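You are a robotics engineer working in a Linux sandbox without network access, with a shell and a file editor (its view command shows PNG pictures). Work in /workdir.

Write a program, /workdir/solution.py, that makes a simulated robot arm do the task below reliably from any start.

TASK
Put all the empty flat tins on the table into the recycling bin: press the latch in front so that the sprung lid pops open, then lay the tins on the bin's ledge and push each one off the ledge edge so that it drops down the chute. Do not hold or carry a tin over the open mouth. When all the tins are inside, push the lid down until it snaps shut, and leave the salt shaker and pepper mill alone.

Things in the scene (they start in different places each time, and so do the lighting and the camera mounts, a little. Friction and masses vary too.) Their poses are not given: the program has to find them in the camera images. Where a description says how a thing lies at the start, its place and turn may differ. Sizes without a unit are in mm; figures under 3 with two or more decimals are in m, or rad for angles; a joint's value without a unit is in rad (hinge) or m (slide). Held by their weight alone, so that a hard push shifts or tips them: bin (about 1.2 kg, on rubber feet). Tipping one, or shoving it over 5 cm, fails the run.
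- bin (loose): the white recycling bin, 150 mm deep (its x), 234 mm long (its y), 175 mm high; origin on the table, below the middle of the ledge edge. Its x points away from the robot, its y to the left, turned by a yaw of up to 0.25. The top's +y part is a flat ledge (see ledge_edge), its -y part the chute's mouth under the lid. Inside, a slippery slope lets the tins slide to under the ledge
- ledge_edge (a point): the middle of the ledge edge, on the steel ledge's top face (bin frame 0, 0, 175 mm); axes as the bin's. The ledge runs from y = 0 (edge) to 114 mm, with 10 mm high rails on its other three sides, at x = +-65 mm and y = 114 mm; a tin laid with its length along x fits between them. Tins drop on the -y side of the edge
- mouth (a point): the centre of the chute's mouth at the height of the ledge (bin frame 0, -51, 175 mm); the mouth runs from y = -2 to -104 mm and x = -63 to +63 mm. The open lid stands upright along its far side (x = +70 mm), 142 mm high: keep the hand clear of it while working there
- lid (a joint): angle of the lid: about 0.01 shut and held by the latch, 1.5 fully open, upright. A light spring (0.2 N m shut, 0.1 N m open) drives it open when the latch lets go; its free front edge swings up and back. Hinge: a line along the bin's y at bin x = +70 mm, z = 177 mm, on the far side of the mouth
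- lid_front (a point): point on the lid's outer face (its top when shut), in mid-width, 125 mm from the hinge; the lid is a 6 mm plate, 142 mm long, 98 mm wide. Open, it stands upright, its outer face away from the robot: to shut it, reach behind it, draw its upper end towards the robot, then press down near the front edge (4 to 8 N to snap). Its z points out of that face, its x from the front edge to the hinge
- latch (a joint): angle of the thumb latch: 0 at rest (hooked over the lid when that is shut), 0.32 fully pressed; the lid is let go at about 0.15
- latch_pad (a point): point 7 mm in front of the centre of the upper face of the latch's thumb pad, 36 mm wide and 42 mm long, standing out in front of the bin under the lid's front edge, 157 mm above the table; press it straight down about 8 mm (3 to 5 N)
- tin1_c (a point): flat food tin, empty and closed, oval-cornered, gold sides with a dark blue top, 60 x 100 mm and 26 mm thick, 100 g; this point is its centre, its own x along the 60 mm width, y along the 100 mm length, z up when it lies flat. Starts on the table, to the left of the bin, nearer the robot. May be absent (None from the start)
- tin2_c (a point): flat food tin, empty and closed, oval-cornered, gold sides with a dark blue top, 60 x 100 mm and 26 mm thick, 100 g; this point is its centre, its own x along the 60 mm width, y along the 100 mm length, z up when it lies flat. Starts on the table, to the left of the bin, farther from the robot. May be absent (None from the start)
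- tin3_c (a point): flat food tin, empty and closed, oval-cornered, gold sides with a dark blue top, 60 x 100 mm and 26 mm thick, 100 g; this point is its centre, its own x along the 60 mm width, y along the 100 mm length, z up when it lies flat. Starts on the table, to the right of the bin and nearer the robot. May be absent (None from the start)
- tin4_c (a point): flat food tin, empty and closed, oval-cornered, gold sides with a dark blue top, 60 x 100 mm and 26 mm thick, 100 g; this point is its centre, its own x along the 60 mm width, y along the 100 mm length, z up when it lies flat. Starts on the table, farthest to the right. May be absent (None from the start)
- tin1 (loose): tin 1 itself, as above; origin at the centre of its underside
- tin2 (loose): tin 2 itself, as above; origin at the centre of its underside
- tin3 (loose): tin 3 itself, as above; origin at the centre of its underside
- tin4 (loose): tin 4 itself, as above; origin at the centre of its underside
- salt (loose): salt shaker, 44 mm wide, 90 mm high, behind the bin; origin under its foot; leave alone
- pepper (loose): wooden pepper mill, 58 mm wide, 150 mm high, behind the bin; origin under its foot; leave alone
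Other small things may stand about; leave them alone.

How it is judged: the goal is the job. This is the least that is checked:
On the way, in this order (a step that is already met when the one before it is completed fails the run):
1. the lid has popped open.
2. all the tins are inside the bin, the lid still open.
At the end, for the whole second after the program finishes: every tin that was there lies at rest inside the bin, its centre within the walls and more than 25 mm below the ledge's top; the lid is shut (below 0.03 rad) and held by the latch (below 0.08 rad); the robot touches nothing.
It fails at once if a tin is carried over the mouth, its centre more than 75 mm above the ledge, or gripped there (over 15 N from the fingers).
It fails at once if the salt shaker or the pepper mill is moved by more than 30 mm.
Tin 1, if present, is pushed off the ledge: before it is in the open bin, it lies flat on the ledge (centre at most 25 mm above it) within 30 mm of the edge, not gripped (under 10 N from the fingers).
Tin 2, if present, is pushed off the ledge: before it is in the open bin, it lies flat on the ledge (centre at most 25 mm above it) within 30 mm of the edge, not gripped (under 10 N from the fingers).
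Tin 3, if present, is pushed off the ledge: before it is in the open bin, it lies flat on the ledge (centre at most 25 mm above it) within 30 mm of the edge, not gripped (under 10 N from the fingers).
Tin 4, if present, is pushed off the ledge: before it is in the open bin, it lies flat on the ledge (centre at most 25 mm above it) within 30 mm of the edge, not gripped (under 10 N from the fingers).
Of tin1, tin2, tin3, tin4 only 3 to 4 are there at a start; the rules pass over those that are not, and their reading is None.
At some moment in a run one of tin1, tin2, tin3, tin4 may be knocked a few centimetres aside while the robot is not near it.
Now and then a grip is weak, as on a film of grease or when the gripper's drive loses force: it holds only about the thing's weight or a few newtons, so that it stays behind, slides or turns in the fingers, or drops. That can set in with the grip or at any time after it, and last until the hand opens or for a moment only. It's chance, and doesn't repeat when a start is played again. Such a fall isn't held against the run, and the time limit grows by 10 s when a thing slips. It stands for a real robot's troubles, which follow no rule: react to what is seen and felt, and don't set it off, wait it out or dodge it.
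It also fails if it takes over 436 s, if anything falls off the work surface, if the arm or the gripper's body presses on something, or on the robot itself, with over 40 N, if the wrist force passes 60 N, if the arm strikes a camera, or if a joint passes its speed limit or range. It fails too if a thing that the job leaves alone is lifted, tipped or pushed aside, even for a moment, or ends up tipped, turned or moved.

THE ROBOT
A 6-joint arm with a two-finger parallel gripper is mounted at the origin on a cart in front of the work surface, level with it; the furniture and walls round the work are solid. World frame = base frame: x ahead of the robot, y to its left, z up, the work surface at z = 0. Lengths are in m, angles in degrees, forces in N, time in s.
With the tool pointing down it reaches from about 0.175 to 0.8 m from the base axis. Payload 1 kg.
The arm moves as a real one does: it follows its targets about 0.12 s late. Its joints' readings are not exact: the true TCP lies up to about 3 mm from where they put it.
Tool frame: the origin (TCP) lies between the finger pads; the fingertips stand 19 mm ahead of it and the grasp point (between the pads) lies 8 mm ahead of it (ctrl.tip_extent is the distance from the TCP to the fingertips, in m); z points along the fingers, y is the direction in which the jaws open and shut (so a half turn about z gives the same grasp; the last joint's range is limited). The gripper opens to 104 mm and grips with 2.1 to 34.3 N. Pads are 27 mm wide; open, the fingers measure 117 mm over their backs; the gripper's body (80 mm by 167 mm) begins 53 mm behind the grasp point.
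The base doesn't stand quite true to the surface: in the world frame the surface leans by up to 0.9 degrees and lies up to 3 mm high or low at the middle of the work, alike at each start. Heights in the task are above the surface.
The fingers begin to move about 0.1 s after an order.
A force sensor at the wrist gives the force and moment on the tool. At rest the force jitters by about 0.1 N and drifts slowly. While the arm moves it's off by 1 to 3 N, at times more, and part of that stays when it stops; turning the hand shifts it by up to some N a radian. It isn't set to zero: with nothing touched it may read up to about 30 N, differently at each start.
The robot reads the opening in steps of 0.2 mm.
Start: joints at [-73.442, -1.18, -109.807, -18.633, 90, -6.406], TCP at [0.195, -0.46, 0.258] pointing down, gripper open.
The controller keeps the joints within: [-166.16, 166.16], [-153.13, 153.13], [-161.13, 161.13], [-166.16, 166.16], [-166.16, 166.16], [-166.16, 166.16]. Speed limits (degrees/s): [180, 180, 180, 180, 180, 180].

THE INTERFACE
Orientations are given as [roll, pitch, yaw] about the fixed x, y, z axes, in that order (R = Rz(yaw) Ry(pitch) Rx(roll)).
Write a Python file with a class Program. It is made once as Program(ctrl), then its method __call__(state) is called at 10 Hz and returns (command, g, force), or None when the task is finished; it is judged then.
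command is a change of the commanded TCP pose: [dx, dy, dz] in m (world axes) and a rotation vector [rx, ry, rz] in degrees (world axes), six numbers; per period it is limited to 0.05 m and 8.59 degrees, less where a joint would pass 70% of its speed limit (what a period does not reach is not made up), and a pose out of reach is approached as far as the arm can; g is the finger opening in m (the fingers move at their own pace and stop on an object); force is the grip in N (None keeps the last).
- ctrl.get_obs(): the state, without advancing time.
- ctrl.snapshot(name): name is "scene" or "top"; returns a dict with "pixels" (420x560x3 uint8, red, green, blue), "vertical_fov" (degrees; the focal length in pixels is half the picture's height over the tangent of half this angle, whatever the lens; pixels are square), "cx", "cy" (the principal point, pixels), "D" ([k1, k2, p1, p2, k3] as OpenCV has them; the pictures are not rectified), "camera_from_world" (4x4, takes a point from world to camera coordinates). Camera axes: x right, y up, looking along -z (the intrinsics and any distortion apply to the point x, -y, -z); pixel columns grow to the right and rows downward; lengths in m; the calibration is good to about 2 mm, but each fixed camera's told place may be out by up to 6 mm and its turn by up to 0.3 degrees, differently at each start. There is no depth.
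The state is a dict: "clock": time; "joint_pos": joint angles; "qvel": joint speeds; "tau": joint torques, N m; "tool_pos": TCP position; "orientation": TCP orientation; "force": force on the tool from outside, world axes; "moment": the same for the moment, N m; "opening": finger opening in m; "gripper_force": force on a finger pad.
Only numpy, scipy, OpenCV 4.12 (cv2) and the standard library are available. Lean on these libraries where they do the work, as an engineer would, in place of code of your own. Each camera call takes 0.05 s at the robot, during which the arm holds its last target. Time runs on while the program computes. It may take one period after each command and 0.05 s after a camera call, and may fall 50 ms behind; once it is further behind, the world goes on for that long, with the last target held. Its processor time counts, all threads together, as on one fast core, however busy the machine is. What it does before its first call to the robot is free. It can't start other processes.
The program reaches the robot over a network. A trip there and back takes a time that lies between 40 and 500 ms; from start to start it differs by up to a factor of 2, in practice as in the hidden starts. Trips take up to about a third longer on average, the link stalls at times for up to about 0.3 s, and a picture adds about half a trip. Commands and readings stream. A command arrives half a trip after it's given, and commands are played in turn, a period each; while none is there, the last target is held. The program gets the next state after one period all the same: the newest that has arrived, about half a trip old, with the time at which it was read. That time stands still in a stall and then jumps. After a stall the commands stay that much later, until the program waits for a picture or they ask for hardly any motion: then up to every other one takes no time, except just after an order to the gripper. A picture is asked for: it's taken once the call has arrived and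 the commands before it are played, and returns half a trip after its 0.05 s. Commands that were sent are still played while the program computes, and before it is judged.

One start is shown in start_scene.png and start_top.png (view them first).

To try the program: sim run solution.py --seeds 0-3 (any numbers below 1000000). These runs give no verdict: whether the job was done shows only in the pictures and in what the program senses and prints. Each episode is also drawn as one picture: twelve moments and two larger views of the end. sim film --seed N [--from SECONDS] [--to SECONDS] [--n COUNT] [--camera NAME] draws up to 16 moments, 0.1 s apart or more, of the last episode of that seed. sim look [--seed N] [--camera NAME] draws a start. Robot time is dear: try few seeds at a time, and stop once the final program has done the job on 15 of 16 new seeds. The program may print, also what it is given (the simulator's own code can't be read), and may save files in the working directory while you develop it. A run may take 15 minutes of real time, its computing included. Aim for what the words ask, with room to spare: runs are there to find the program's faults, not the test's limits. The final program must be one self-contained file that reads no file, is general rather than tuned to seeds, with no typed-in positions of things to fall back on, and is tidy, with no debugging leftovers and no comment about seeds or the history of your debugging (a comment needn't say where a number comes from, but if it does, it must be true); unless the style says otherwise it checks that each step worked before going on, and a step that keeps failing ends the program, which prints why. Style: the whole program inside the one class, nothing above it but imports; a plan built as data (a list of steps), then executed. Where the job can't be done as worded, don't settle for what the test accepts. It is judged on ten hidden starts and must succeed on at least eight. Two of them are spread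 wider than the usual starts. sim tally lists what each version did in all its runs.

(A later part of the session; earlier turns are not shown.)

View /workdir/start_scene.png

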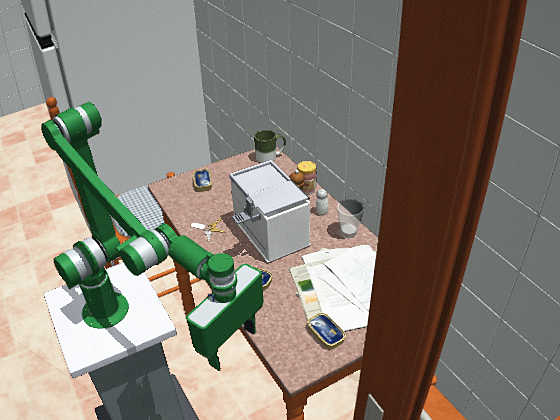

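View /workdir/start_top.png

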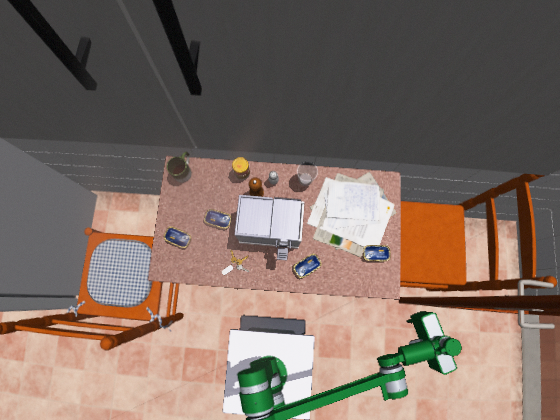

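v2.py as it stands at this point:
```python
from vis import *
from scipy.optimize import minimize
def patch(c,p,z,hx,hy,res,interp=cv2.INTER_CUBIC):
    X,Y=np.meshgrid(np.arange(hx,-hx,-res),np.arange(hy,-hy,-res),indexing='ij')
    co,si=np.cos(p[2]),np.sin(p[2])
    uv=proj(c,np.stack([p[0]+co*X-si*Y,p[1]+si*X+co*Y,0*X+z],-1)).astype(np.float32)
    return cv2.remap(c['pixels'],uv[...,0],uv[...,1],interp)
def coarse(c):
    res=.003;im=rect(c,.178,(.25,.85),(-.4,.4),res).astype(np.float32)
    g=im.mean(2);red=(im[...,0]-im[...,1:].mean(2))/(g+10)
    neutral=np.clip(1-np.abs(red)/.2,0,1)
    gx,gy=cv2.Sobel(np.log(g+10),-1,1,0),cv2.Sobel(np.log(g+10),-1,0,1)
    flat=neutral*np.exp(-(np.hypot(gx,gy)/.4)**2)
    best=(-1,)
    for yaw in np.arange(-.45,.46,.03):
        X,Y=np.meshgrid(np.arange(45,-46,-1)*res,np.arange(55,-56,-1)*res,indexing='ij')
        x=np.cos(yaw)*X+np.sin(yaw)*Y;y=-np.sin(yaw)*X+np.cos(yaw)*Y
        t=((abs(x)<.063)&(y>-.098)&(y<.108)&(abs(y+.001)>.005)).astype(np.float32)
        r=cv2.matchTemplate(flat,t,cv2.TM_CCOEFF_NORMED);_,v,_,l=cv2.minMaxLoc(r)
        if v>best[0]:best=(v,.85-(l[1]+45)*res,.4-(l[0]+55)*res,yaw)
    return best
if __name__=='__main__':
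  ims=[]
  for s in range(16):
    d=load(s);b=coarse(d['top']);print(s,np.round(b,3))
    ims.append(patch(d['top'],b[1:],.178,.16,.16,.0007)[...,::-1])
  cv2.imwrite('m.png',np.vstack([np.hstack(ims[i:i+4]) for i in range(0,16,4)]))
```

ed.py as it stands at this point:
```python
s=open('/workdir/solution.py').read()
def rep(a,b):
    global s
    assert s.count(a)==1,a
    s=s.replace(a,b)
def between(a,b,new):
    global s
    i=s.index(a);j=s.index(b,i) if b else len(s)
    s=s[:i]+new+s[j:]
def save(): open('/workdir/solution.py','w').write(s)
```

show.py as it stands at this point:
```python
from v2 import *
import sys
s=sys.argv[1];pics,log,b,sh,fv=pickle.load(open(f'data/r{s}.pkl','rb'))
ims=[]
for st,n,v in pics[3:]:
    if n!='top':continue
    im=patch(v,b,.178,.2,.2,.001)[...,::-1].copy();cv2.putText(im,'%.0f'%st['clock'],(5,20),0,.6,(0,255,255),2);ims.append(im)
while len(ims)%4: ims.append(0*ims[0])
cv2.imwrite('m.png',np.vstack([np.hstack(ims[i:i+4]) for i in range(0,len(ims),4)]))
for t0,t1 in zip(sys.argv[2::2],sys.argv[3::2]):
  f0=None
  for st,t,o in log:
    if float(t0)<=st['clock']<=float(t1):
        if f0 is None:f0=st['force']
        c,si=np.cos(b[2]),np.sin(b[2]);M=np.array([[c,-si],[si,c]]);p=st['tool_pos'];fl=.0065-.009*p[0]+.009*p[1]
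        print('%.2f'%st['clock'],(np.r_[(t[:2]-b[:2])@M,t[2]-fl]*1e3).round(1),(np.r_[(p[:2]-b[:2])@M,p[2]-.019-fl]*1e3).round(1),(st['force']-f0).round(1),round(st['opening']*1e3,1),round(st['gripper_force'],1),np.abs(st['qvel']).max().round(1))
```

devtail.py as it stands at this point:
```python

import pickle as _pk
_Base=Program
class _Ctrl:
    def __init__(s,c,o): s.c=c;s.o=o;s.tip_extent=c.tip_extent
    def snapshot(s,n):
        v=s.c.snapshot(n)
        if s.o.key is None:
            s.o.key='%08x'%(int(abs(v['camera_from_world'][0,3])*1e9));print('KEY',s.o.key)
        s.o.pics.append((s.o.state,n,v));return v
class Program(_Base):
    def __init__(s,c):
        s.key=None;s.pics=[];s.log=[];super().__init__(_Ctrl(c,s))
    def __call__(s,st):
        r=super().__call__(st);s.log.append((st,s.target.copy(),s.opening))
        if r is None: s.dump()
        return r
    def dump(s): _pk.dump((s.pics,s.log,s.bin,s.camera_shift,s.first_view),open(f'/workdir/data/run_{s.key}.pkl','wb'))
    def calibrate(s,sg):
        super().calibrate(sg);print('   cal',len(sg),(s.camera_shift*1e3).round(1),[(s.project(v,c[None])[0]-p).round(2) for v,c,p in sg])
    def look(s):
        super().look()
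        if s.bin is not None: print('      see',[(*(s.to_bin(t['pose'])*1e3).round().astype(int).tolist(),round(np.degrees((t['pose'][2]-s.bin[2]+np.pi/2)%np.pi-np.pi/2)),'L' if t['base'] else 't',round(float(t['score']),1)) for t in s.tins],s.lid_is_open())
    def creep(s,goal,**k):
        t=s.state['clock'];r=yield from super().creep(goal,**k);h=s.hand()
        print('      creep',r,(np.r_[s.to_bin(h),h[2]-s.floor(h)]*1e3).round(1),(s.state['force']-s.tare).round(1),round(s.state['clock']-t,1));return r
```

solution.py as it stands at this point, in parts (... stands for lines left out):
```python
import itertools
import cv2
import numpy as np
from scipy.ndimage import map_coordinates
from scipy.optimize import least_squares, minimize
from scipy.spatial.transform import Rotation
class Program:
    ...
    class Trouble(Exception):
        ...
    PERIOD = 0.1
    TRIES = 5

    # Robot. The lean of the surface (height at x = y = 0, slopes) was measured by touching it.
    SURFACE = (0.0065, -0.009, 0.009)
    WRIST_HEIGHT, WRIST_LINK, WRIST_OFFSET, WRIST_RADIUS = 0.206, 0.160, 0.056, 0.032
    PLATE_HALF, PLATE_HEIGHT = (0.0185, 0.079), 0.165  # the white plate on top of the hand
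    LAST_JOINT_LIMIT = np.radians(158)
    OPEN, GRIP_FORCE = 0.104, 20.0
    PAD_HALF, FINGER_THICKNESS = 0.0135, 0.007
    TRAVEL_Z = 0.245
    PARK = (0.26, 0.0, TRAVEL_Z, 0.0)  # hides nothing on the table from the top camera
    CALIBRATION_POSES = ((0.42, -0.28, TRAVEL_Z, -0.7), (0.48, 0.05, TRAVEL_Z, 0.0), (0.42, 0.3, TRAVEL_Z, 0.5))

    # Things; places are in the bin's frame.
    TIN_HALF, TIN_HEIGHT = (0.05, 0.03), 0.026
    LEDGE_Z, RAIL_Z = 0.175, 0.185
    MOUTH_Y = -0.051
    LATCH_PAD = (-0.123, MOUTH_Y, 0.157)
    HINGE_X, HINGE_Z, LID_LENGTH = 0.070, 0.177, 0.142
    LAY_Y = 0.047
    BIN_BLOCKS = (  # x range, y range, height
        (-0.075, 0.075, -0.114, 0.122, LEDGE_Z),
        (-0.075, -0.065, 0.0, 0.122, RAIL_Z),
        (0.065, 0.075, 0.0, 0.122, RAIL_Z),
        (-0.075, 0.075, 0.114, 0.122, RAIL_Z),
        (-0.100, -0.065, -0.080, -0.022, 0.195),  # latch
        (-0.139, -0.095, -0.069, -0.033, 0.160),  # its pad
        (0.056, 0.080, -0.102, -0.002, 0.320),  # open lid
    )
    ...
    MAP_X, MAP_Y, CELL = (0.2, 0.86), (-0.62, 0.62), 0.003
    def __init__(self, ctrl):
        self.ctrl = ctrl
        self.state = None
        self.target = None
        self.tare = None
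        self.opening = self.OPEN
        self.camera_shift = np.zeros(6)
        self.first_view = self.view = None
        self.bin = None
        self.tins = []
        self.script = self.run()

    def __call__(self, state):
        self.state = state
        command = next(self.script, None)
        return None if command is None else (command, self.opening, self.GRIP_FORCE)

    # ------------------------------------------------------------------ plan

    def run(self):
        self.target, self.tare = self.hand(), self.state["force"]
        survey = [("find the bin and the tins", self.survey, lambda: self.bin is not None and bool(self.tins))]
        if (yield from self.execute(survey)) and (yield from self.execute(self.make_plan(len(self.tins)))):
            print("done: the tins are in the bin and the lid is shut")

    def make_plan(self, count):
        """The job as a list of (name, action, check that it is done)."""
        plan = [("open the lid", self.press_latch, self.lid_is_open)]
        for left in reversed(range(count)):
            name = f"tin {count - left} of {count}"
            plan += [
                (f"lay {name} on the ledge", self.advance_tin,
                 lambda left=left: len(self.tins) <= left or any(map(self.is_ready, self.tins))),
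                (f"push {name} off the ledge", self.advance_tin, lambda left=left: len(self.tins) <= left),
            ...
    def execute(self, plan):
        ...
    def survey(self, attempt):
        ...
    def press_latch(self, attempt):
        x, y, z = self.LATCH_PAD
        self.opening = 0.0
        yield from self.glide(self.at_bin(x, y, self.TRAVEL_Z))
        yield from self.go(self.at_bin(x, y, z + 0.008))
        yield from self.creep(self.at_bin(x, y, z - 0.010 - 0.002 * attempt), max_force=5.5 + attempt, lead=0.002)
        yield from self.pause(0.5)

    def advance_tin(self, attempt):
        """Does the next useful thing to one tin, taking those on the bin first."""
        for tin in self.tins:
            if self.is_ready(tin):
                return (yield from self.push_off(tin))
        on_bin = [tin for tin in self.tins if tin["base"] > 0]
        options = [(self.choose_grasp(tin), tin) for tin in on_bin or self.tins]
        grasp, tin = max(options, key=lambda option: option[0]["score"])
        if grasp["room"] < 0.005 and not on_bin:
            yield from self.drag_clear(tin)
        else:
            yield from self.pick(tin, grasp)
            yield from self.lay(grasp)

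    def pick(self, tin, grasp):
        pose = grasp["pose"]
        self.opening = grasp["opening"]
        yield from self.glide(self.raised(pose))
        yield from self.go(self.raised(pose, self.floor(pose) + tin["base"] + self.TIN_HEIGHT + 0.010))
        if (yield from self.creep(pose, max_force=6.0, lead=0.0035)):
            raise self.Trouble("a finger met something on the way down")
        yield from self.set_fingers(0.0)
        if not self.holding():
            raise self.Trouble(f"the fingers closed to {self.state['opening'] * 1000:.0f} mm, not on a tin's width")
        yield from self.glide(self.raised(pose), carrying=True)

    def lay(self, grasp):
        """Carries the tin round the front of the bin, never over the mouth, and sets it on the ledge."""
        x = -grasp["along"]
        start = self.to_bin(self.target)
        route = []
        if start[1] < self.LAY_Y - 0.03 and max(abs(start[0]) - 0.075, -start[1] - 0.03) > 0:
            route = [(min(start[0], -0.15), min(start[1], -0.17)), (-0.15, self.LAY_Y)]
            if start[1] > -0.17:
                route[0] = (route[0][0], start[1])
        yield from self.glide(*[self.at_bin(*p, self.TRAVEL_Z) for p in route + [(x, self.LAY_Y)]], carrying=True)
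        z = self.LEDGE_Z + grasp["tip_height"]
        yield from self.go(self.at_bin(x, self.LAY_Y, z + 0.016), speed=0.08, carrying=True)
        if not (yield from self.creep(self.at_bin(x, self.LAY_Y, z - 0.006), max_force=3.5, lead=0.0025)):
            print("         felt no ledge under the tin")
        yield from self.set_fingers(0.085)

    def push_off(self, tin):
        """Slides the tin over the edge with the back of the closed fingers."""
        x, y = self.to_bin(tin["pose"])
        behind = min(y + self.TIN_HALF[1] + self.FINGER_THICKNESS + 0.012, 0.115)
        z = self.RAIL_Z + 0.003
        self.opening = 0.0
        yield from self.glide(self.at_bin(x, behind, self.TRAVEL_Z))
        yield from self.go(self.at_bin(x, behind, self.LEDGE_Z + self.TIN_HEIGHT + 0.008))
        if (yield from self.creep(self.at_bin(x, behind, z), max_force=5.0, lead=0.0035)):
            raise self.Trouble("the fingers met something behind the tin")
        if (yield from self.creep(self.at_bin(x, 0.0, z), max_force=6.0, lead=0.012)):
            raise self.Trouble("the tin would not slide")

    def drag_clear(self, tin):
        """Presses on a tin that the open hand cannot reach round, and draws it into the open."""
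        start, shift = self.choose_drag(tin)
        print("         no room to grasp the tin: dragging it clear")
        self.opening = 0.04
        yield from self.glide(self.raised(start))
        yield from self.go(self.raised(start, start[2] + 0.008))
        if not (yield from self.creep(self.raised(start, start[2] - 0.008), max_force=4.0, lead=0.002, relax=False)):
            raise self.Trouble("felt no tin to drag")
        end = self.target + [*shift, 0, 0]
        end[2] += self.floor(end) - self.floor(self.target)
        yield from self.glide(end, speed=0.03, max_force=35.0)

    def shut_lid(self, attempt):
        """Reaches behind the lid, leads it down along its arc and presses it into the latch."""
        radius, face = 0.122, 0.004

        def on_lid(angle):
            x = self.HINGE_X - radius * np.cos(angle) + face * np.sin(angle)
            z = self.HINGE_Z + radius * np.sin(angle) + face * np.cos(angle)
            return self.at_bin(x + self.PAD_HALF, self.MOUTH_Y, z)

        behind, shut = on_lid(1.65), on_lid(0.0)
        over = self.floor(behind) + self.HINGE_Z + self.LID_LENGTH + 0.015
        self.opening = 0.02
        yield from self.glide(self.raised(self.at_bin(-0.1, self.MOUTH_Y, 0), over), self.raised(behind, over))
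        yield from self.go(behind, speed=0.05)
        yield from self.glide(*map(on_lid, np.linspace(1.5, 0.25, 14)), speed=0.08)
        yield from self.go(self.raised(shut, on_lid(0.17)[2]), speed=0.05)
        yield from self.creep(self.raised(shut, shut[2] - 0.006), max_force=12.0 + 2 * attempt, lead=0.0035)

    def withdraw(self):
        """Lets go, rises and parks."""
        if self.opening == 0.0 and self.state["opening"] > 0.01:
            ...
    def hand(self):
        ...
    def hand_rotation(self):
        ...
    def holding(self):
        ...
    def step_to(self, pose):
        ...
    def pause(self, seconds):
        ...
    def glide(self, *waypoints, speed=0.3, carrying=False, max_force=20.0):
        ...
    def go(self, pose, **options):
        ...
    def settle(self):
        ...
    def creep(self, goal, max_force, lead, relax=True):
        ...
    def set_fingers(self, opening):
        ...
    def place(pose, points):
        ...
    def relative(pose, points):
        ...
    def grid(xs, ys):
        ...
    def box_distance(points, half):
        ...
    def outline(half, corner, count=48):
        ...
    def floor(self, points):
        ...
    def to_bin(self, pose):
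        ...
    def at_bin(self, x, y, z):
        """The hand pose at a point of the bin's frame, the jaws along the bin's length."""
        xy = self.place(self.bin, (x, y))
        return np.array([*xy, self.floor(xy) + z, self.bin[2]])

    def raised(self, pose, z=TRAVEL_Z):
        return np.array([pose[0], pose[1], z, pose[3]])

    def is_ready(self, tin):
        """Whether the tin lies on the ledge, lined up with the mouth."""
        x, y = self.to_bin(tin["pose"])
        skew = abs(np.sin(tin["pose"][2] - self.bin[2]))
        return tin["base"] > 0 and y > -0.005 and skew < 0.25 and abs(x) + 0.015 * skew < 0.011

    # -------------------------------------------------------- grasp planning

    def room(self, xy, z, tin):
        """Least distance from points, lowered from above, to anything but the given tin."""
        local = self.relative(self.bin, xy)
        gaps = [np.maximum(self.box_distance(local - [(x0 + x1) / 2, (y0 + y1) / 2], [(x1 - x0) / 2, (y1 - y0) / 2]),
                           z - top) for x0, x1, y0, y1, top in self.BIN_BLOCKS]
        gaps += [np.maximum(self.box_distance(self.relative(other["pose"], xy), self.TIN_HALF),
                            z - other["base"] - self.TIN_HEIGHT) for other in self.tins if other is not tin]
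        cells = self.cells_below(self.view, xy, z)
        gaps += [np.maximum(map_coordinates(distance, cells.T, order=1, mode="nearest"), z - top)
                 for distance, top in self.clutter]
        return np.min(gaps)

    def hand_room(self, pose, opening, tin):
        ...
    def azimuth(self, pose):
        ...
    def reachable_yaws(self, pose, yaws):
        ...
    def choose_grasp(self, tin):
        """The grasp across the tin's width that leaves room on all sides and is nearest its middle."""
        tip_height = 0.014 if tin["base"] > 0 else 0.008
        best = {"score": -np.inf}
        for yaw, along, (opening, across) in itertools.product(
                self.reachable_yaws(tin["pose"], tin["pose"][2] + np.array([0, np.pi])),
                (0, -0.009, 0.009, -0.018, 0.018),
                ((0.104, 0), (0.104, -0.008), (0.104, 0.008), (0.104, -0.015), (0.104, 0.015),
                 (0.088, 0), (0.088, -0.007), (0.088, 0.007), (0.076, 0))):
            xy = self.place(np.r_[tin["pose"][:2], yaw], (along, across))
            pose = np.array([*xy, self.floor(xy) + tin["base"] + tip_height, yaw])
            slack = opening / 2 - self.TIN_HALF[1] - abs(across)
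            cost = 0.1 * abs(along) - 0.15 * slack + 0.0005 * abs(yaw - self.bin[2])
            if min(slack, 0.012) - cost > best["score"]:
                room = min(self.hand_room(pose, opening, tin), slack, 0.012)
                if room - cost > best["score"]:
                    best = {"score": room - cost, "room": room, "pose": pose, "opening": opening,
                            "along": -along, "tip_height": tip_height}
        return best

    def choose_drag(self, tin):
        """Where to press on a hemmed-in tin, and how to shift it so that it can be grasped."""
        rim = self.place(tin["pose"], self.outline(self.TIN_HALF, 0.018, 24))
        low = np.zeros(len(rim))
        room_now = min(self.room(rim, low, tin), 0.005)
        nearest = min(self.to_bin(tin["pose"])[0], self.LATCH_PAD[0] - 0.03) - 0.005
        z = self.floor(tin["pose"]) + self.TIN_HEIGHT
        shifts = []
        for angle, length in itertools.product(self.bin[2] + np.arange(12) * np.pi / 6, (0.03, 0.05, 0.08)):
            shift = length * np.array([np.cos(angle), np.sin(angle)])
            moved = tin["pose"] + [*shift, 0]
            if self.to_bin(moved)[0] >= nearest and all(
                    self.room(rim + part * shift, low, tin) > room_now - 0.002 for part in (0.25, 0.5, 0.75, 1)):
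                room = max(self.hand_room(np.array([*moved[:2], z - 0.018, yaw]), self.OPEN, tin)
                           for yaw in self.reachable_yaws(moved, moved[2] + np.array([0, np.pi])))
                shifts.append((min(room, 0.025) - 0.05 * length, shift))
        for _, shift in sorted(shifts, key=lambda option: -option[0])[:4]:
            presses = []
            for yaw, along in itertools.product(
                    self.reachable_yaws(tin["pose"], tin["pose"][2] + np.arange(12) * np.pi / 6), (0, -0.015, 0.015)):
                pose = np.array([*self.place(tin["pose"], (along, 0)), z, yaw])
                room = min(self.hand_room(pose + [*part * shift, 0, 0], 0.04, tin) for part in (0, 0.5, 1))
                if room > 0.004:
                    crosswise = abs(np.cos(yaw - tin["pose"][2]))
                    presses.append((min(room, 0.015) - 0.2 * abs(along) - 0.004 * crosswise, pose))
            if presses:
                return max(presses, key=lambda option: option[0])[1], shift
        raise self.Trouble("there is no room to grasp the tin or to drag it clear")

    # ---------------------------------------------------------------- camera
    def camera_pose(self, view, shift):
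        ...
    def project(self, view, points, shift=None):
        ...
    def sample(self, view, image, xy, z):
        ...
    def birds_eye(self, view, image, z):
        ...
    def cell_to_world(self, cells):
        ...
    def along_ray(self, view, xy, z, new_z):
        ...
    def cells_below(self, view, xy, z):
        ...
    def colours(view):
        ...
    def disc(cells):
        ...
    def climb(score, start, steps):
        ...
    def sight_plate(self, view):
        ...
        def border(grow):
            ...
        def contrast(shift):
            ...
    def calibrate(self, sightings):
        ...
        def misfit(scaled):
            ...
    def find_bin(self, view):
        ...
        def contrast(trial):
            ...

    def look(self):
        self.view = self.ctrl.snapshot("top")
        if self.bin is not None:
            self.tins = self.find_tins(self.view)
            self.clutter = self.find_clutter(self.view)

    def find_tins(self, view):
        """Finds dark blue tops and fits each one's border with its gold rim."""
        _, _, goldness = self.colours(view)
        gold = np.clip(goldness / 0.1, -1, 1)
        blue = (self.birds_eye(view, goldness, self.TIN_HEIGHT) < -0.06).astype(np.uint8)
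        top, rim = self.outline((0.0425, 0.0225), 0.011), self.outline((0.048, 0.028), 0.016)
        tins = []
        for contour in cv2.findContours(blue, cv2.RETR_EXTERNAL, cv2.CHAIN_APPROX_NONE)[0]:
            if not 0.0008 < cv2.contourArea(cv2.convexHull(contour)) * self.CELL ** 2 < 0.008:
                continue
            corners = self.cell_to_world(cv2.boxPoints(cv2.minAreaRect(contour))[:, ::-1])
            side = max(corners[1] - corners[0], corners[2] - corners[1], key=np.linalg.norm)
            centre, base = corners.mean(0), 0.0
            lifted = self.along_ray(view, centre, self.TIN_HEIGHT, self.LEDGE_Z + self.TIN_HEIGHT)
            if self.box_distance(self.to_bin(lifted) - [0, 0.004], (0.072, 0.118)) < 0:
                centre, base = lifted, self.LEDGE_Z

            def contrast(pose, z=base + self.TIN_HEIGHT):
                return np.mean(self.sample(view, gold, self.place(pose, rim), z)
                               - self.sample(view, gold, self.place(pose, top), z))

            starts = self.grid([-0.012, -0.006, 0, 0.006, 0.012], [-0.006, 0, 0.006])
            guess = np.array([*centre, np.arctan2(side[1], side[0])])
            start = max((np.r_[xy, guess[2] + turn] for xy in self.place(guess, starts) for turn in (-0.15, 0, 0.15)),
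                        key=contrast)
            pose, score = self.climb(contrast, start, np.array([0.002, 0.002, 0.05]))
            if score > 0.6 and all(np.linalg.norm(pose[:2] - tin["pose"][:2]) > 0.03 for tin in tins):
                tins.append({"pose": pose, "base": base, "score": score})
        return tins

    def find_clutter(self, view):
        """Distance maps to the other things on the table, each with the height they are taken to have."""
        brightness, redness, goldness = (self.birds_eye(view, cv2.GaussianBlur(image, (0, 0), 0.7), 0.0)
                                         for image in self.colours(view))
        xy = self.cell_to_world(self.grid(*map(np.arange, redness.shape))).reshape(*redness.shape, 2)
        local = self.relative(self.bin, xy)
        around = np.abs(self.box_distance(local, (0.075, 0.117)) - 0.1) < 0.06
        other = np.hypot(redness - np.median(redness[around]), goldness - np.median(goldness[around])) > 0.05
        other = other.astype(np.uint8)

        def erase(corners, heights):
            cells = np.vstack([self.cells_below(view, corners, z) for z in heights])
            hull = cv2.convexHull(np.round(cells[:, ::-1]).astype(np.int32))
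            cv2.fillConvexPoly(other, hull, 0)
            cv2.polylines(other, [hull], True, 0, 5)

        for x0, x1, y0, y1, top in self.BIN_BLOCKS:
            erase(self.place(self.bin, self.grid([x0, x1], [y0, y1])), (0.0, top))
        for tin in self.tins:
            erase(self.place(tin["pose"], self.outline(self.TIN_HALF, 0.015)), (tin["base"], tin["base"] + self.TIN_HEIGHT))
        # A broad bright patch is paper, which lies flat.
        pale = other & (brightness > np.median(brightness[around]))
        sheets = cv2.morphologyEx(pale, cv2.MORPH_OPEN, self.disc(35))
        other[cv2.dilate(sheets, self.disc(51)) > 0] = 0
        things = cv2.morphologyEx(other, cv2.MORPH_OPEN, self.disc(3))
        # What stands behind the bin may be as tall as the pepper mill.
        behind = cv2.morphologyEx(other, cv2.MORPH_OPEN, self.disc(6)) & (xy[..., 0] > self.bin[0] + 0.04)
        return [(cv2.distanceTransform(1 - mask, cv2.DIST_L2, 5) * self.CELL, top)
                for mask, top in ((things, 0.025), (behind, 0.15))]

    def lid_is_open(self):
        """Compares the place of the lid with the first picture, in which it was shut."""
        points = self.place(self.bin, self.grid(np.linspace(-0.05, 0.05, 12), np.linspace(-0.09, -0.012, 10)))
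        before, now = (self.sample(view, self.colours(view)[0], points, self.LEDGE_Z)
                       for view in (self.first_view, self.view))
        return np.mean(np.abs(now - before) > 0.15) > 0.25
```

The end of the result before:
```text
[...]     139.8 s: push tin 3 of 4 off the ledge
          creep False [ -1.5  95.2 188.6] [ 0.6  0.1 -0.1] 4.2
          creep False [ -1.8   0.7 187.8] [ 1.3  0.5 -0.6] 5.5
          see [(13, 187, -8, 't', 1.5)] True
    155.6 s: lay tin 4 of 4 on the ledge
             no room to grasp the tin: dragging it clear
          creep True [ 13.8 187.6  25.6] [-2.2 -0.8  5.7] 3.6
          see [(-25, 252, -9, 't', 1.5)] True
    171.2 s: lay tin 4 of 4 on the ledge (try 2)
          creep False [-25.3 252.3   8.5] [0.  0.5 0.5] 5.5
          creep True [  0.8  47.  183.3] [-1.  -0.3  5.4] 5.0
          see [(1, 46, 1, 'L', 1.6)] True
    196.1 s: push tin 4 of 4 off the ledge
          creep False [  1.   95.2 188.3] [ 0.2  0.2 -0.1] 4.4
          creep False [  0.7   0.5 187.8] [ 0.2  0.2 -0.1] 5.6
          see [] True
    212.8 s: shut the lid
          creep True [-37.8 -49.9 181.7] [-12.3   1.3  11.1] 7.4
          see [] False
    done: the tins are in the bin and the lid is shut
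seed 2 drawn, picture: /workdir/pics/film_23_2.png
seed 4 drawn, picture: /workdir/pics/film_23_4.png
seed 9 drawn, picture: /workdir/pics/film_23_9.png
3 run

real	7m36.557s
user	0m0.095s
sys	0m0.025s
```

```bash
cd /workdir; cat > v6.py <<'E'
from v2 import *
import sys
rows=[]
for s in sys.argv[1:]:
    pics,log,b,sh,fv=pickle.load(open(f'data/r{s}.pkl','rb'))
    T=[v for st,n,v in pics if n=='top'];S=[v for st,n,v in pics if n=='scene']
    rows.append(np.hstack([patch(v,b,.178,.16,.16,.0008)[...,::-1] for v in (T[-3],T[-2],S[-2],T[-1])]))
    print([ (round(st['clock']),) for st,n,v in pics][-1])
cv2.imwrite('m.png',np.vstack(rows))
E
python3 v6.py 2 4 9; python3 show.py 4 163 172 | awk 'NR%3==0'; python3 v6.py 2 4 9
```

View /workdir/m.png

```text
(182,)
(235,)
(231,)
163.24 [  3.8 250.1  34. ] [  4.1 252.1 132.6] [1.7 0.2 0.8] 40.0 0.0 43.9
163.53 [  3.8 250.1  34. ] [  3.1 251.2  49.1] [-0.9  1.2 -0.7] 40.0 0.0 18.1
163.82 [  3.8 250.1  34. ] [  4.  250.9  35.2] [-0.1  0.4 -0.7] 40.0 0.0 0.5
164.12 [  3.8 250.1  32.5] [  4.  250.2  34.4] [-0.6  0.9 -0.7] 40.0 0.0 0.1
164.43 [  3.8 250.1  32.1] [  3.9 250.1  34.1] [-0.6  0.8 -0.4] 40.0 0.0 0.2
164.75 [  3.8 250.1  30.7] [  3.8 250.1  32.7] [-0.3  0.9 -0.3] 40.0 0.0 0.4
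165.04 [  3.8 250.1  30.1] [  3.9 250.1  32.1] [-0.2  0.4 -0.4] 40.0 0.0 0.2
165.32 [  3.8 250.1  29. ] [  3.8 250.   31. ] [-0.3  0.5 -0.3] 40.0 0.0 0.5
165.63 [  3.8 250.1  28.2] [  3.9 250.1  30.2] [-0.6  0.7 -0.1] 40.0 0.0 0.2
165.95 [  3.8 250.1  27.1] [  3.8 250.   29.1] [-0.6  0.7  0.4] 40.0 0.0 0.5
166.25 [  3.8 250.1  26.2] [  3.9 250.   28.2] [-0.9  0.9 -0.2] 40.0 0.0 0.2
166.55 [  3.8 250.1  25.3] [  3.8 250.   27.2] [-0.7  0.7 -0.4] 40.0 0.0 0.4
166.85 [  3.8 250.1  24.3] [  3.9 250.   26.3] [-0.9  0.6 -0.4] 40.0 0.0 0.2
167.14 [  3.8 250.1  23.7] [  4.  250.1  25.7] [-0.9  0.3  0.5] 40.0 0.5 0.6
167.42 [  3.8 250.1  23.6] [  4.2 250.4  25.6] [-2.  -0.1  3.1] 40.0 1.7 0.3
167.69 [  1.7 250.1  23.6] [  4.4 250.6  25.5] [-2.5 -0.4  5.4] 40.0 2.8 0.3
168.00 [ -4.3 250.1  23.7] [  4.5 250.6  25.5] [-2.4 -0.5  5.6] 40.0 3.0 0.2
168.32 [-13.7 250.1  23.8] [  4.5 250.6  25.4] [-1.6 -0.2  6.5] 40.0 3.6 2.0
168.65 [-25.5 250.1  23.9] [  1.4 248.6  25.5] [1.1 1.3 5.2] 40.0 2.7 4.5
168.93 [-38.3 250.1  23.9] [ -5.5 247.4  25.5] [2.  0.4 5.2] 40.0 2.8 5.9
169.25 [-51.  250.1  23.9] [-17.7 247.3  25.6] [1.9 0.4 5.8] 40.0 2.9 7.0
169.53 [-62.1 250.1  23.9] [-29.4 247.5  25.6] [2.1 0.  5.1] 40.0 2.9 7.1
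169.81 [-70.5 250.1  23.9] [-41.5 247.6  25.6] [ 1.8 -0.1  5.5] 40.0 2.9 6.6
170.14 [-75.2 250.1  23.8] [-54.2 247.8  25.6] [1.5 0.5 6.2] 40.0 3.0 5.2
170.45 [-76.2 250.1  29. ] [-63.2 247.9  25.6] [1.2 0.3 5.7] 40.0 3.0 3.6
170.73 [-76.2 250.1  98.4] [-68.2 247.9  25.6] [1.6 0.2 5.1] 40.0 3.0 1.7
171.03 [-76.2 250.1 195.3] [-72.3 247.   25.9] [-0.7  0.8  0.4] 40.0 0.3 13.4
171.35 [-76.2 250.1 239.7] [-79.1 249.6  83.7] [-0.   1.6 -0.8] 40.0 0.0 39.8
171.65 [-80.3 240.  239.7] [-78.  250.7 180.1] [ 1.1  1.4 -1.1] 40.0 0.0 39.7
171.95 [-92.4 210.9 239.7] [-77.9 250.6 233.5] [-0.7  0.4  0.3] 40.0 0.0 7.2
(182,)
(235,)
(231,)
```

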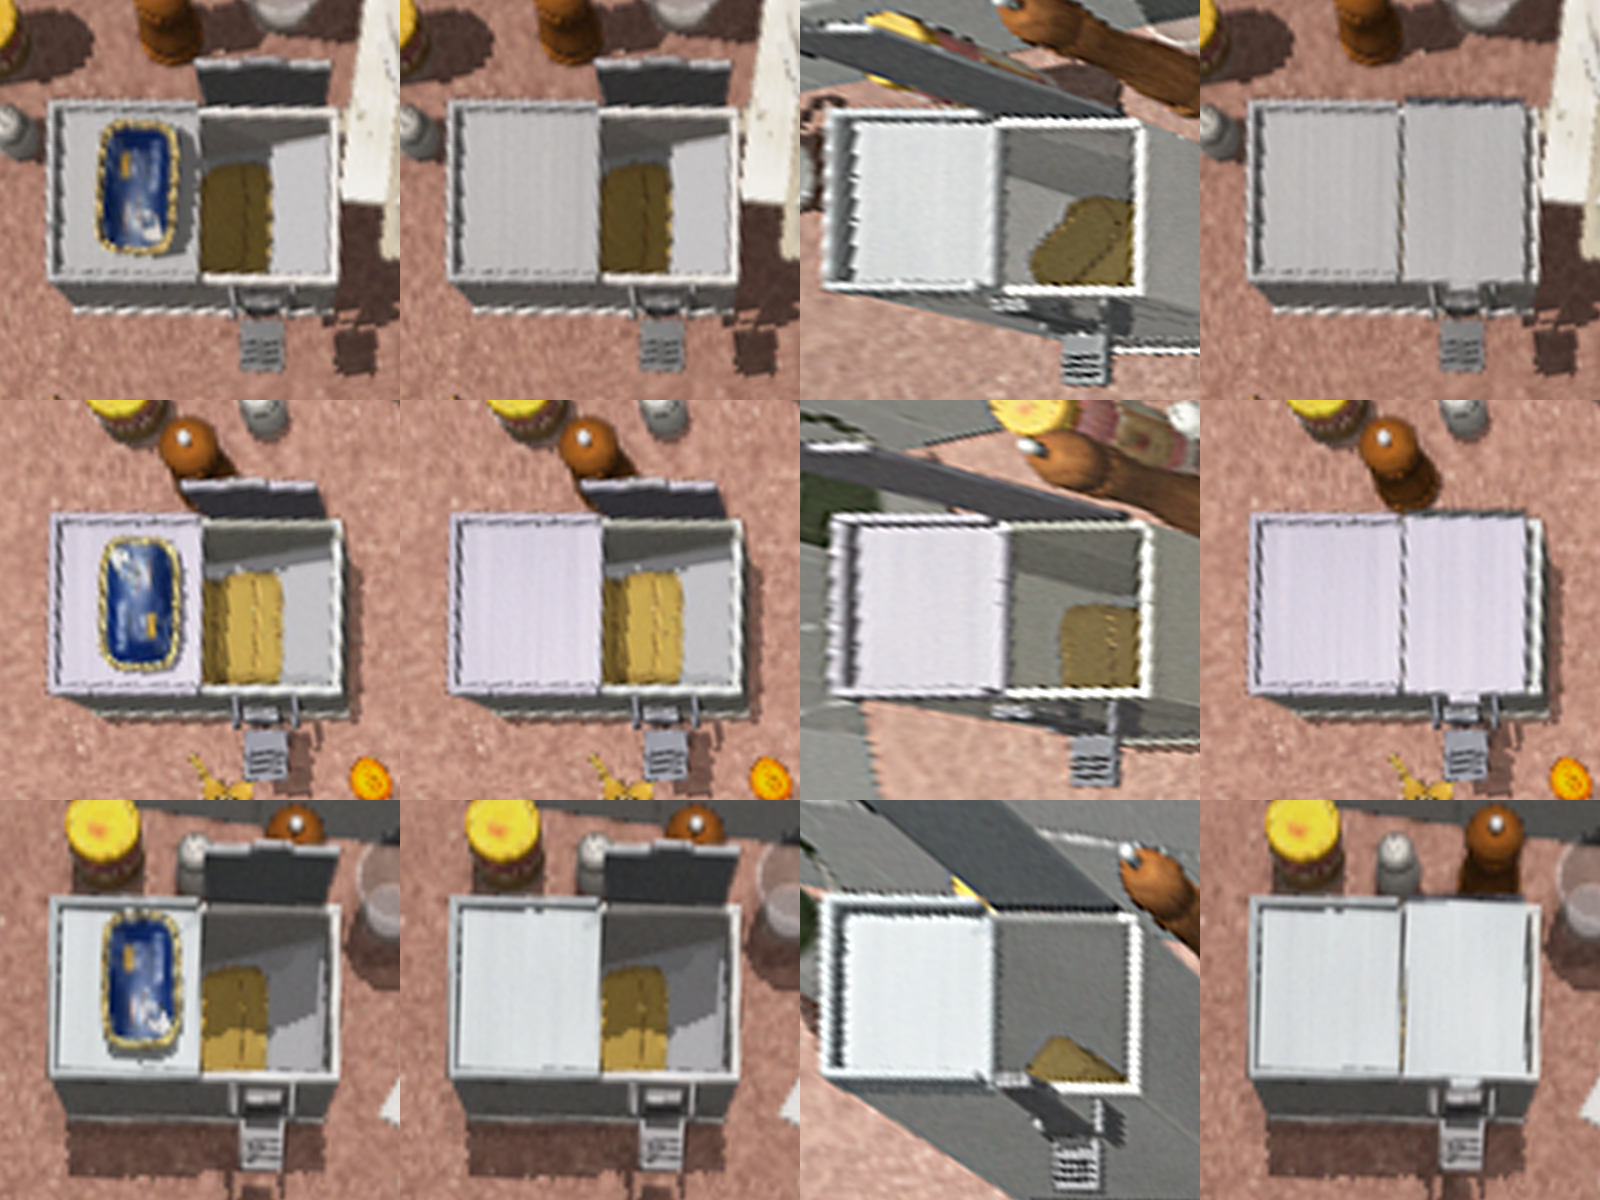

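```bash
cd /workdir; python3 - <<'E'
from ed import *
rep("TRAVEL_Z = 0.245\n","TRAVEL_Z = 0.27  # the hand's body passes over the open lid\n")
between("    def advance_tin","    def shut_lid",'''    def advance_tin(self, attempt):
        """Does the next useful thing to one tin, taking those on the bin first."""
        for tin in self.tins:
            if self.is_ready(tin):
                return (yield from self.push_off(tin, attempt))
        tins = [tin for tin in self.tins if tin["base"] > 0] or self.tins
        options = [(self.choose_grasp(tin), tin) for tin in tins if tin["flat"]]
        if not options:
            return (yield from self.topple(tins[0]))
        grasp, tin = max(options, key=lambda option: option[0]["score"])
        drag = self.choose_drag(tin) if grasp["room"] < 0.005 and tin["base"] == 0 else None
        if drag is not None:
            return (yield from self.drag_clear(*drag))
        if grasp["room"] < 0:
            raise self.Trouble("there is no room to grasp the tin or to drag it clear")
        yield from self.pick(tin, grasp)
        yield from self.lay(grasp)

    def pick(self, tin, grasp):
        pose = grasp["pose"]
        self.opening = grasp["opening"]
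        yield from self.glide(self.raised(pose))
        yield from self.go(self.raised(pose, self.floor(pose) + tin["top"] + 0.010))
        if (yield from self.creep(pose, max_force=6.0, lead=0.0035)):
            raise self.Trouble("a finger met something on the way down")
        yield from self.set_fingers(0.0)
        if not self.holding():
            raise self.Trouble(f"the fingers closed to {self.state['opening'] * 1000:.0f} mm, not on a tin's width")
        if self.state["gripper_force"] < self.GRIP_FORCE / 3:
            raise self.Trouble("the grip is weak")
        yield from self.glide(self.raised(pose), carrying=True)

    def lay(self, grasp):
        """Carries the tin round the front of the bin, never over the mouth, and sets it on the ledge."""
        x, z = -grasp["overhang"], self.LEDGE_Z + grasp["tip_height"]
        from_x, from_y = self.to_bin(self.target)
        route = [(x, self.LAY_Y)]
        if from_y < self.LAY_Y and self.box_distance(np.array([from_x, from_y - 0.05]), (0.075, 0.07)) > 0:
            route = [(min(from_x, self.LANE_X), max(from_y, min(-0.17, from_y / 2))), (self.LANE_X, self.LAY_Y)] + route
        yield from self.glide(*[self.raised(self.at_bin(*point, 0)) for point in route], carrying=True)
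        yield from self.go(self.at_bin(x, self.LAY_Y, z + 0.016), speed=0.08, carrying=True)
        yield from self.creep(self.at_bin(x, self.LAY_Y, z - 0.006), max_force=3.5, lead=0.0025)
        yield from self.set_fingers(0.085)

    def push_off(self, tin, attempt):
        """Slides the tin over the edge with the back of the closed fingers."""
        x, y = self.to_bin(tin["pose"])
        skew = tin["pose"][2] - self.bin[2]
        extent = np.abs([np.sin(skew), np.cos(skew)]) @ self.TIN_HALF
        x, z = np.clip(x, -0.025, 0.025), self.RAIL_Z + 0.003
        behind = y + extent + self.FINGER_THICKNESS + 0.012
        self.opening = 0.0
        yield from self.glide(self.raised(self.at_bin(x, behind, 0)))
        yield from self.go(self.at_bin(x, behind, tin["top"] + 0.008))
        if (yield from self.creep(self.at_bin(x, behind, z), max_force=5.0, lead=0.0035)):
            raise self.Trouble("the fingers met something behind the tin")
        if (yield from self.creep(self.at_bin(x, -0.008 * attempt, z), max_force=6.0, lead=0.012)):
            raise self.Trouble("the tin would not slide")

    def drag_clear(self, start, shift):
        """Presses on a tin that the open hand cannot reach round, and draws it into the open."""
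        print("         no room to grasp the tin: dragging it clear")
        self.opening = self.DRAG_OPENING
        yield from self.glide(self.raised(start))
        yield from self.go(self.raised(start, start[2] + 0.035))
        if not ((yield from self.creep(self.raised(start, start[2] + 0.005), max_force=4.0, lead=0.004, relax=False))
                or (yield from self.creep(self.raised(start, start[2] - 0.006), max_force=4.0, lead=0.002, relax=False))):
            raise self.Trouble("felt no tin to drag")
        end = self.target + [*shift, 0, 0]
        end[2] += self.floor(end) - self.floor(self.target)
        yield from self.glide(end, speed=0.03, max_force=30.0)

    def topple(self, tin):
        """Nudges over a tin that has come to stand on its side."""
        print("         a tin stands on its side: tipping it over")
        start, end = self.choose_nudge(tin)
        self.opening = 0.0
        yield from self.glide(self.raised(start))
        yield from self.go(self.raised(start, start[2] + 0.025))
        if (yield from self.creep(start, max_force=5.0, lead=0.004)):
            raise self.Trouble("the fingers met something beside the tin")
        yield from self.creep(end, max_force=5.0, lead=0.012)

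''')
rep("route = [(min(from_x, self.LANE_X), max(from_y, min(-0.17, from_y / 2))), (self.LANE_X, self.LAY_Y)] + route",
    "route = [(min(from_x, self.LANE_X), max(from_y, -0.2)), (self.LANE_X, self.LAY_Y)] + route")
rep("    LAY_Y = 0.047\n","    LAY_Y = 0.047  # leaves room for the fingers between the tin and the end rail\n    LANE_X = -0.15  # tins pass the mouth this far in front of it\n")
rep("OPEN, GRIP_FORCE = 0.104, 20.0","OPEN, DRAG_OPENING, GRIP_FORCE = 0.104, 0.04, 20.0")
between("    def is_ready","    # -------------------------------------------------------- grasp",'''    def is_ready(self, tin):
        """Whether the tin lies on the ledge, lined up with the mouth or too near it to be gripped."""
        x, y = self.to_bin(tin["pose"])
        skew = abs(np.sin(tin["pose"][2] - self.bin[2]))
        return tin["base"] > 0 and tin["flat"] and (y < 0.006 or (skew < 0.25 and abs(x) + 0.015 * skew < 0.011))

''')
rep('''z - other["base"] - self.TIN_HEIGHT) for other''','''z - other["top"]) for other''')
rep('''"along": -along,''','''"overhang": -along,''')
rep('''"""Where to press on a hemmed-in tin, and how to shift it so that it can be grasped."""''','''"""Where to press on a hemmed-in tin and how to shift it so that it can be grasped, or None."""''')
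rep("0, 0], 0.04, tin) for part in (0, 0.5, 1))","0, 0], self.DRAG_OPENING, tin)\n                           for part in (0, 0.5, 1))")
rep('''        raise self.Trouble("there is no room to grasp the tin or to drag it clear")

    # ---------------------------------------------------------------- camera''','''        return None

    def choose_nudge(self, tin):
        """The start and end of a sideways push that tips a standing tin towards free space."""
        nudges = []
        for side, yaw in itertools.product(
                (-1, 1), self.reachable_yaws(tin["pose"], tin["pose"][2] + np.arange(4) * np.pi / 2)):
            start, end = (np.array([*xy, self.floor(xy) + tin["base"] + 0.042, yaw])
                          for xy in self.place(tin["pose"], [(0, -0.042 * side), (0, 0.015 * side)]))
            landing = self.place(tin["pose"], self.outline(self.TIN_HALF, 0.018, 24) + [0, 0.05 * side])
            room = min(self.hand_room(start, 0.0, tin), self.hand_room(end, 0.0, tin))
            if room > 0.003:
                free = self.room(landing, np.full(len(landing), tin["base"]), tin)
                nudges.append((min(room, 0.01) + min(free, 0.03) + 0.02 * landing[:, 0].mean(), start, end))
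        if not nudges:
            raise self.Trouble("there is no room to tip the tin over")
        return max(nudges, key=lambda option: option[0])[1:]

    # ---------------------------------------------------------------- camera''')
between("    def find_tins","    def find_clutter",'''    def blobs(self, view, mask, height, areas):
        """Tin-sized patches of a bird's-eye mask at a height, as (pose, size, the level they lie on).

        Patches seen wholly through the mouth are tins inside the bin, and are left out.
        """
        for contour in cv2.findContours(mask, cv2.RETR_EXTERNAL, cv2.CHAIN_APPROX_NONE)[0]:
            if not areas[0] < cv2.contourArea(cv2.convexHull(contour)) * self.CELL ** 2 < areas[1]:
                continue
            seen = self.along_ray(view, self.cell_to_world(contour[:, 0, ::-1]), height, self.LEDGE_Z)
            if self.box_distance(self.relative(self.bin, seen) - [0, self.MOUTH_Y], (0.063, 0.051)).max() < 0.008:
                continue
            corners, base = self.cell_to_world(cv2.boxPoints(cv2.minAreaRect(contour))[:, ::-1]), 0.0
            lifted = self.along_ray(view, corners, height, self.LEDGE_Z + height)
            if self.box_distance(self.to_bin(lifted.mean(0)) - [0, 0.004], (0.072, 0.118)) < 0:
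                corners, base = lifted, self.LEDGE_Z
            long, short = sorted(np.diff(corners[:3], axis=0), key=np.linalg.norm, reverse=True)
            size = np.linalg.norm([long, short], axis=1) + self.CELL
            yield np.array([*corners.mean(0), np.arctan2(long[1], long[0])]), size, base

    def erase(self, view, mask, corners, heights):
        """Clears from a map of the surface what an upright prism hides of it."""
        cells = np.vstack([self.cells_below(view, corners, z) for z in heights])
        hull = cv2.convexHull(np.round(cells[:, ::-1]).astype(np.int32))
        cv2.fillConvexPoly(mask, hull, 0)
        cv2.polylines(mask, [hull], True, 0, 5)

    def erase_tins(self, view, mask, tins):
        for tin in tins:
            self.erase(view, mask, self.place(tin["pose"], self.outline(self.TIN_HALF, 0.015)), (tin["base"], tin["top"]))

    def find_tins(self, view):
        tins = self.find_blue_tops(view)
        return tins + self.find_overturned(view, tins)

    def find_blue_tops(self, view):
        """Finds the tins that lie right way up by fitting the border between top and gold rim."""
        goldness = self.colours(view)[2]
        gold = np.clip(goldness / 0.1, -1, 1)
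        blue = (self.birds_eye(view, goldness, self.TIN_HEIGHT) < -0.06).astype(np.uint8)
        top, rim = self.outline((0.0425, 0.0225), 0.011), self.outline((0.048, 0.028), 0.016)
        offsets = self.grid([-0.012, -0.006, 0, 0.006, 0.012], [-0.006, 0, 0.006])
        tins = []
        for guess, _, base in self.blobs(view, blue, self.TIN_HEIGHT, (0.0008, 0.008)):
            def contrast(pose, z=base + self.TIN_HEIGHT):
                return np.mean(self.sample(view, gold, self.place(pose, rim), z)
                               - self.sample(view, gold, self.place(pose, top), z))

            starts = [np.r_[xy, guess[2] + turn] for xy in self.place(guess, offsets) for turn in (-0.15, 0, 0.15)]
            pose, score = self.climb(contrast, max(starts, key=contrast), np.array([0.002, 0.002, 0.05]))
            if score > 0.75 and all(np.linalg.norm(pose[:2] - tin["pose"][:2]) > 0.03 for tin in tins):
                tins.append({"pose": pose, "base": base, "top": base + self.TIN_HEIGHT, "flat": True})
        return tins

    def find_overturned(self, view, known):
        """Finds tins that fell and show a gold face, where the first picture had none."""
        before, now = (self.birds_eye(picture, self.colours(picture)[2], 0.0) for picture in (self.first_view, view))
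        gold = (now > 0.11).astype(np.uint8)
        self.erase_tins(view, gold, known)
        fresh = cv2.morphologyEx(gold & (before < 0.08), cv2.MORPH_OPEN, self.disc(4))
        gold = cv2.morphologyEx(gold & cv2.dilate(fresh, self.disc(7)), cv2.MORPH_OPEN, self.disc(5))
        gold = cv2.morphologyEx(gold, cv2.MORPH_CLOSE, self.disc(3))
        tins = []
        for pose, size, base in self.blobs(view, gold, 0.0, (0.0012, 0.011)):
            flat = size[1] > 0.053 and size[0] > 0.075
            height = self.TIN_HEIGHT if flat else 2 * self.TIN_HALF[1]
            pose[:2] = self.along_ray(view, pose[:2], base, base + height / 2)
            tins.append({"pose": pose, "base": base, "top": base + height, "flat": flat})
        return tins

''')
between("        def erase(corners, heights)","        # A broad bright",'''        for x0, x1, y0, y1, top in self.BIN_BLOCKS:
            self.erase(view, other, self.place(self.bin, self.grid([x0, x1], [y0, y1])), (0.0, top))
        self.erase_tins(view, other, self.tins)
''')
rep("other = other.astype(np.uint8)\n\n","other = other.astype(np.uint8)\n")
between("    def lid_is_open",None,'''    def lid_is_open(self):
        """Compares the mouth, and the place of the upright lid, with the first picture, in which it was shut."""
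        ys = np.linspace(-0.09, -0.012, 10)
        mouth, upright = self.grid(np.linspace(-0.05, 0.05, 10), ys), self.grid(np.linspace(0.05, 0.12, 10), ys)
        points = self.place(self.bin, np.vstack([mouth, np.c_[self.HINGE_X - 0.003 - 0.07 * upright[:, 0], upright[:, 1]]]))
        heights = np.r_[np.full(len(mouth), self.LEDGE_Z), self.HINGE_Z + upright[:, 0]]
        before, now = (np.array([self.sample(view, image, points, heights) for image in self.colours(view)])
                       for view in (self.first_view, self.view))
        return np.mean(np.any(np.abs(now - before).T > [0.15, 0.04, 0.04], axis=1)) > 0.3
''')
rep("        self.tins = []\n","        self.tins = []\n        self.clutter = []\n")
save()
E
sed -i "s/,round(float(t\['score'\]),1))/,'' if t['flat'] else 'EDGE')/" devtail.py
cat > replay.py <<'E'
import pickle,sys,numpy as np
src=open('solution.py').read().replace("axis=1)) > 0.3","axis=1))")
exec(src)
class C: tip_extent=.019
for s in sys.argv[1:]:
    pics,log,b,sh,fv=pickle.load(open(f'data/r{s}.pkl','rb'));P=Program(C());P.bin=b;P.camera_shift=sh;P.first_view=fv
    print('seed',s,'grip',np.percentile([st['gripper_force'] for st,t,o in log if o==0 and .055<st['opening']<.0615],[2,10,50,90]).round(1),np.median([st['opening'] for st,t,o in log if o==0 and .055<st['opening']<.065]))
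    for st,n,v in pics[4:]:
        if n!='top':continue
        P.view=v;P.tins=P.find_tins(v);P.clutter=P.find_clutter(v)
        print(round(st['clock']),round(P.lid_is_open(),2),[(*(P.to_bin(t['pose'])*1e3).round().astype(int).tolist(),round(np.degrees((t['pose'][2]-P.bin[2]+np.pi/2)%np.pi-np.pi/2)),'L' if t['base'] else 't','' if t['flat'] else 'EDGE') for t in P.tins])
E
python3 replay.py 0 2 4 9
cat > t_drop.py <<'E'
_P2=Program
class Program(_P2):
    """test only: tilts the hand and lets go, once for each of the first tins"""
    TRIES=8
    n=0
    def lay(s,grasp):
        s.n+=1
        if s.n not in (1,3,5): return (yield from super().lay(grasp))
        kind=[(0,75,.16),(0,60,.085),None][s.n//2]
        if kind is None:
            yield from s.glide(s.raised(s.at_bin(-.15,.05,0)))
            p=s.raised(s.at_bin(-.03,.06,0));p[3]+=.6
            yield from s.go(p); yield from s.set_fingers(.1); print('   TEST drop on ledge'); return
        y=s.to_bin(s.target)[1]
        p=np.array([.5,.35 if y>0 else -.33,s.TRAVEL_Z,0]);p[3]=s.azimuth(p)
        yield from s.go(p); yield from s.go(s.raised(p,kind[2]))
        ax=np.array([np.cos(p[3]),np.sin(p[3]),0])*kind[1]/20*(1 if y<0 else -1)*-1
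        for i in range(20): yield np.r_[0,0,0,ax]
        yield from s.pause(.5); s.opening=.104; yield from s.pause(2.0)
        for i in range(8): yield s.step_to(s.target+[0,0,.01,0])
        for i in range(20): yield np.r_[0,0,0,-ax]
        print('   TEST drop',kind)
E

```

```text
seed 0 grip [20. 20. 20. 20.] 0.059860000000000003
13 0.0 [(-75, 213, 38, 't', ''), (-8, -490, -88, 't', ''), (-124, -322, -73, 't', '')]
24 0.7 [(-75, 213, 38, 't', ''), (-8, -490, -88, 't', ''), (-124, -322, -73, 't', '')]
47 0.7 [(2, 46, 1, 'L', ''), (-8, -490, -88, 't', ''), (-124, -322, -74, 't', '')]
62 0.7 [(-8, -490, -88, 't', ''), (-124, -322, -73, 't', '')]
88 0.7 [(1, 46, 0, 'L', ''), (-8, -490, -88, 't', '')]
104 0.7 [(-8, -490, -88, 't', '')]
131 0.7 [(0, 46, 0, 'L', '')]
145 0.82 []
175 0.0 []
seed 2 grip [19.6 19.6 20.  20. ] 0.059860000000000003
12 0.0 [(-45, 234, 34, 't', ''), (-127, 367, -89, 't', ''), (-42, -362, 85, 't', ''), (-116, -166, -52, 't', '')]
21 0.82 [(-45, 234, 34, 't', ''), (-127, 367, -89, 't', ''), (-42, -362, 85, 't', ''), (-116, -166, -52, 't', '')]
41 0.82 [(1, 47, 0, 'L', ''), (-127, 367, -89, 't', ''), (-42, -362, 84, 't', ''), (-116, -166, -52, 't', '')]
54 0.82 [(-127, 367, -89, 't', ''), (-42, -362, 84, 't', ''), (-116, -166, -52, 't', '')]
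63 0.82 [(-127, 367, -89, 't', ''), (-78, -336, 85, 't', ''), (-116, -166, -52, 't', '')]
87 0.82 [(-1, 47, 1, 'L', ''), (-127, 367, -89, 't', ''), (-116, -166, -52, 't', '')]
99 0.82 [(-127, 367, -89, 't', ''), (-116, -166, -52, 't', '')]
121 0.82 [(0, 47, 0, 'L', ''), (-116, -166, -52, 't', '')]
134 0.82 [(-116, -166, -52, 't', '')]
157 0.82 [(-1, 48, -2, 'L', '')]
169 0.82 []
182 0.0 []
seed 4 grip [20. 20. 20. 20.] 0.059860000000000003
14 0.0 [(4, 250, 88, 't', ''), (-123, 182, 73, 't', ''), (11, -542, -90, 't', ''), (-90, -323, 76, 't', '')]
25 0.72 [(4, 250, 88, 't', ''), (-123, 182, 73, 't', ''), (11, -542, -89, 't', ''), (-90, -323, 76, 't', '')]
50 0.72 [(4, 250, 88, 't', ''), (2, 46, 0, 'L', ''), (11, -542, -90, 't', ''), (-90, -323, 76, 't', '')]
67 0.72 [(4, 250, 88, 't', ''), (11, -542, -90, 't', ''), (-90, -323, 76, 't', '')]
94 0.72 [(4, 250, 88, 't', ''), (0, 46, 1, 'L', ''), (11, -542, -90, 't', '')]
111 0.72 [(4, 250, 88, 't', ''), (11, -542, -90, 't', '')]
141 0.72 [(4, 250, 88, 't', ''), (1, 46, 1, 'L', '')]
158 0.88 [(4, 250, 88, 't', '')]
176 0.88 [(-67, 249, -81, 't', '')]
202 0.88 [(-3, 46, 0, 'L', '')]
218 0.88 []
235 0.0 []
seed 9 grip [20. 20. 20. 20.] 0.059860000000000003
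14 0.03 [(13, 187, -8, 't', ''), (-36, 374, -52, 't', ''), (-209, -187, 90, 't', ''), (-291, -350, 74, 't', '')]
26 1.0 [(13, 187, -8, 't', ''), (-36, 374, -52, 't', ''), (-209, -187, 90, 't', ''), (-291, -350, 74, 't', '')]
52 1.0 [(-1, 46, 1, 'L', ''), (13, 187, -8, 't', ''), (-209, -187, 90, 't', ''), (-342, -297, 74, 't', '')]
68 1.0 [(13, 187, -8, 't', ''), (-209, -187, 90, 't', ''), (-342, -297, 74, 't', '')]
96 1.0 [(-1, 46, 1, 'L', ''), (13, 187, -8, 't', ''), (-209, -187, 90, 't', '')]
112 1.0 [(13, 187, -8, 't', ''), (-209, -187, 90, 't', '')]
140 1.0 [(-2, 46, 1, 'L', ''), (13, 187, -8, 't', '')]
156 1.0 [(13, 187, -8, 't', '')]
171 1.0 [(-25, 252, -9, 't', '')]
196 1.0 [(1, 46, 1, 'L', '')]
213 1.0 []
231 0.02 []
```

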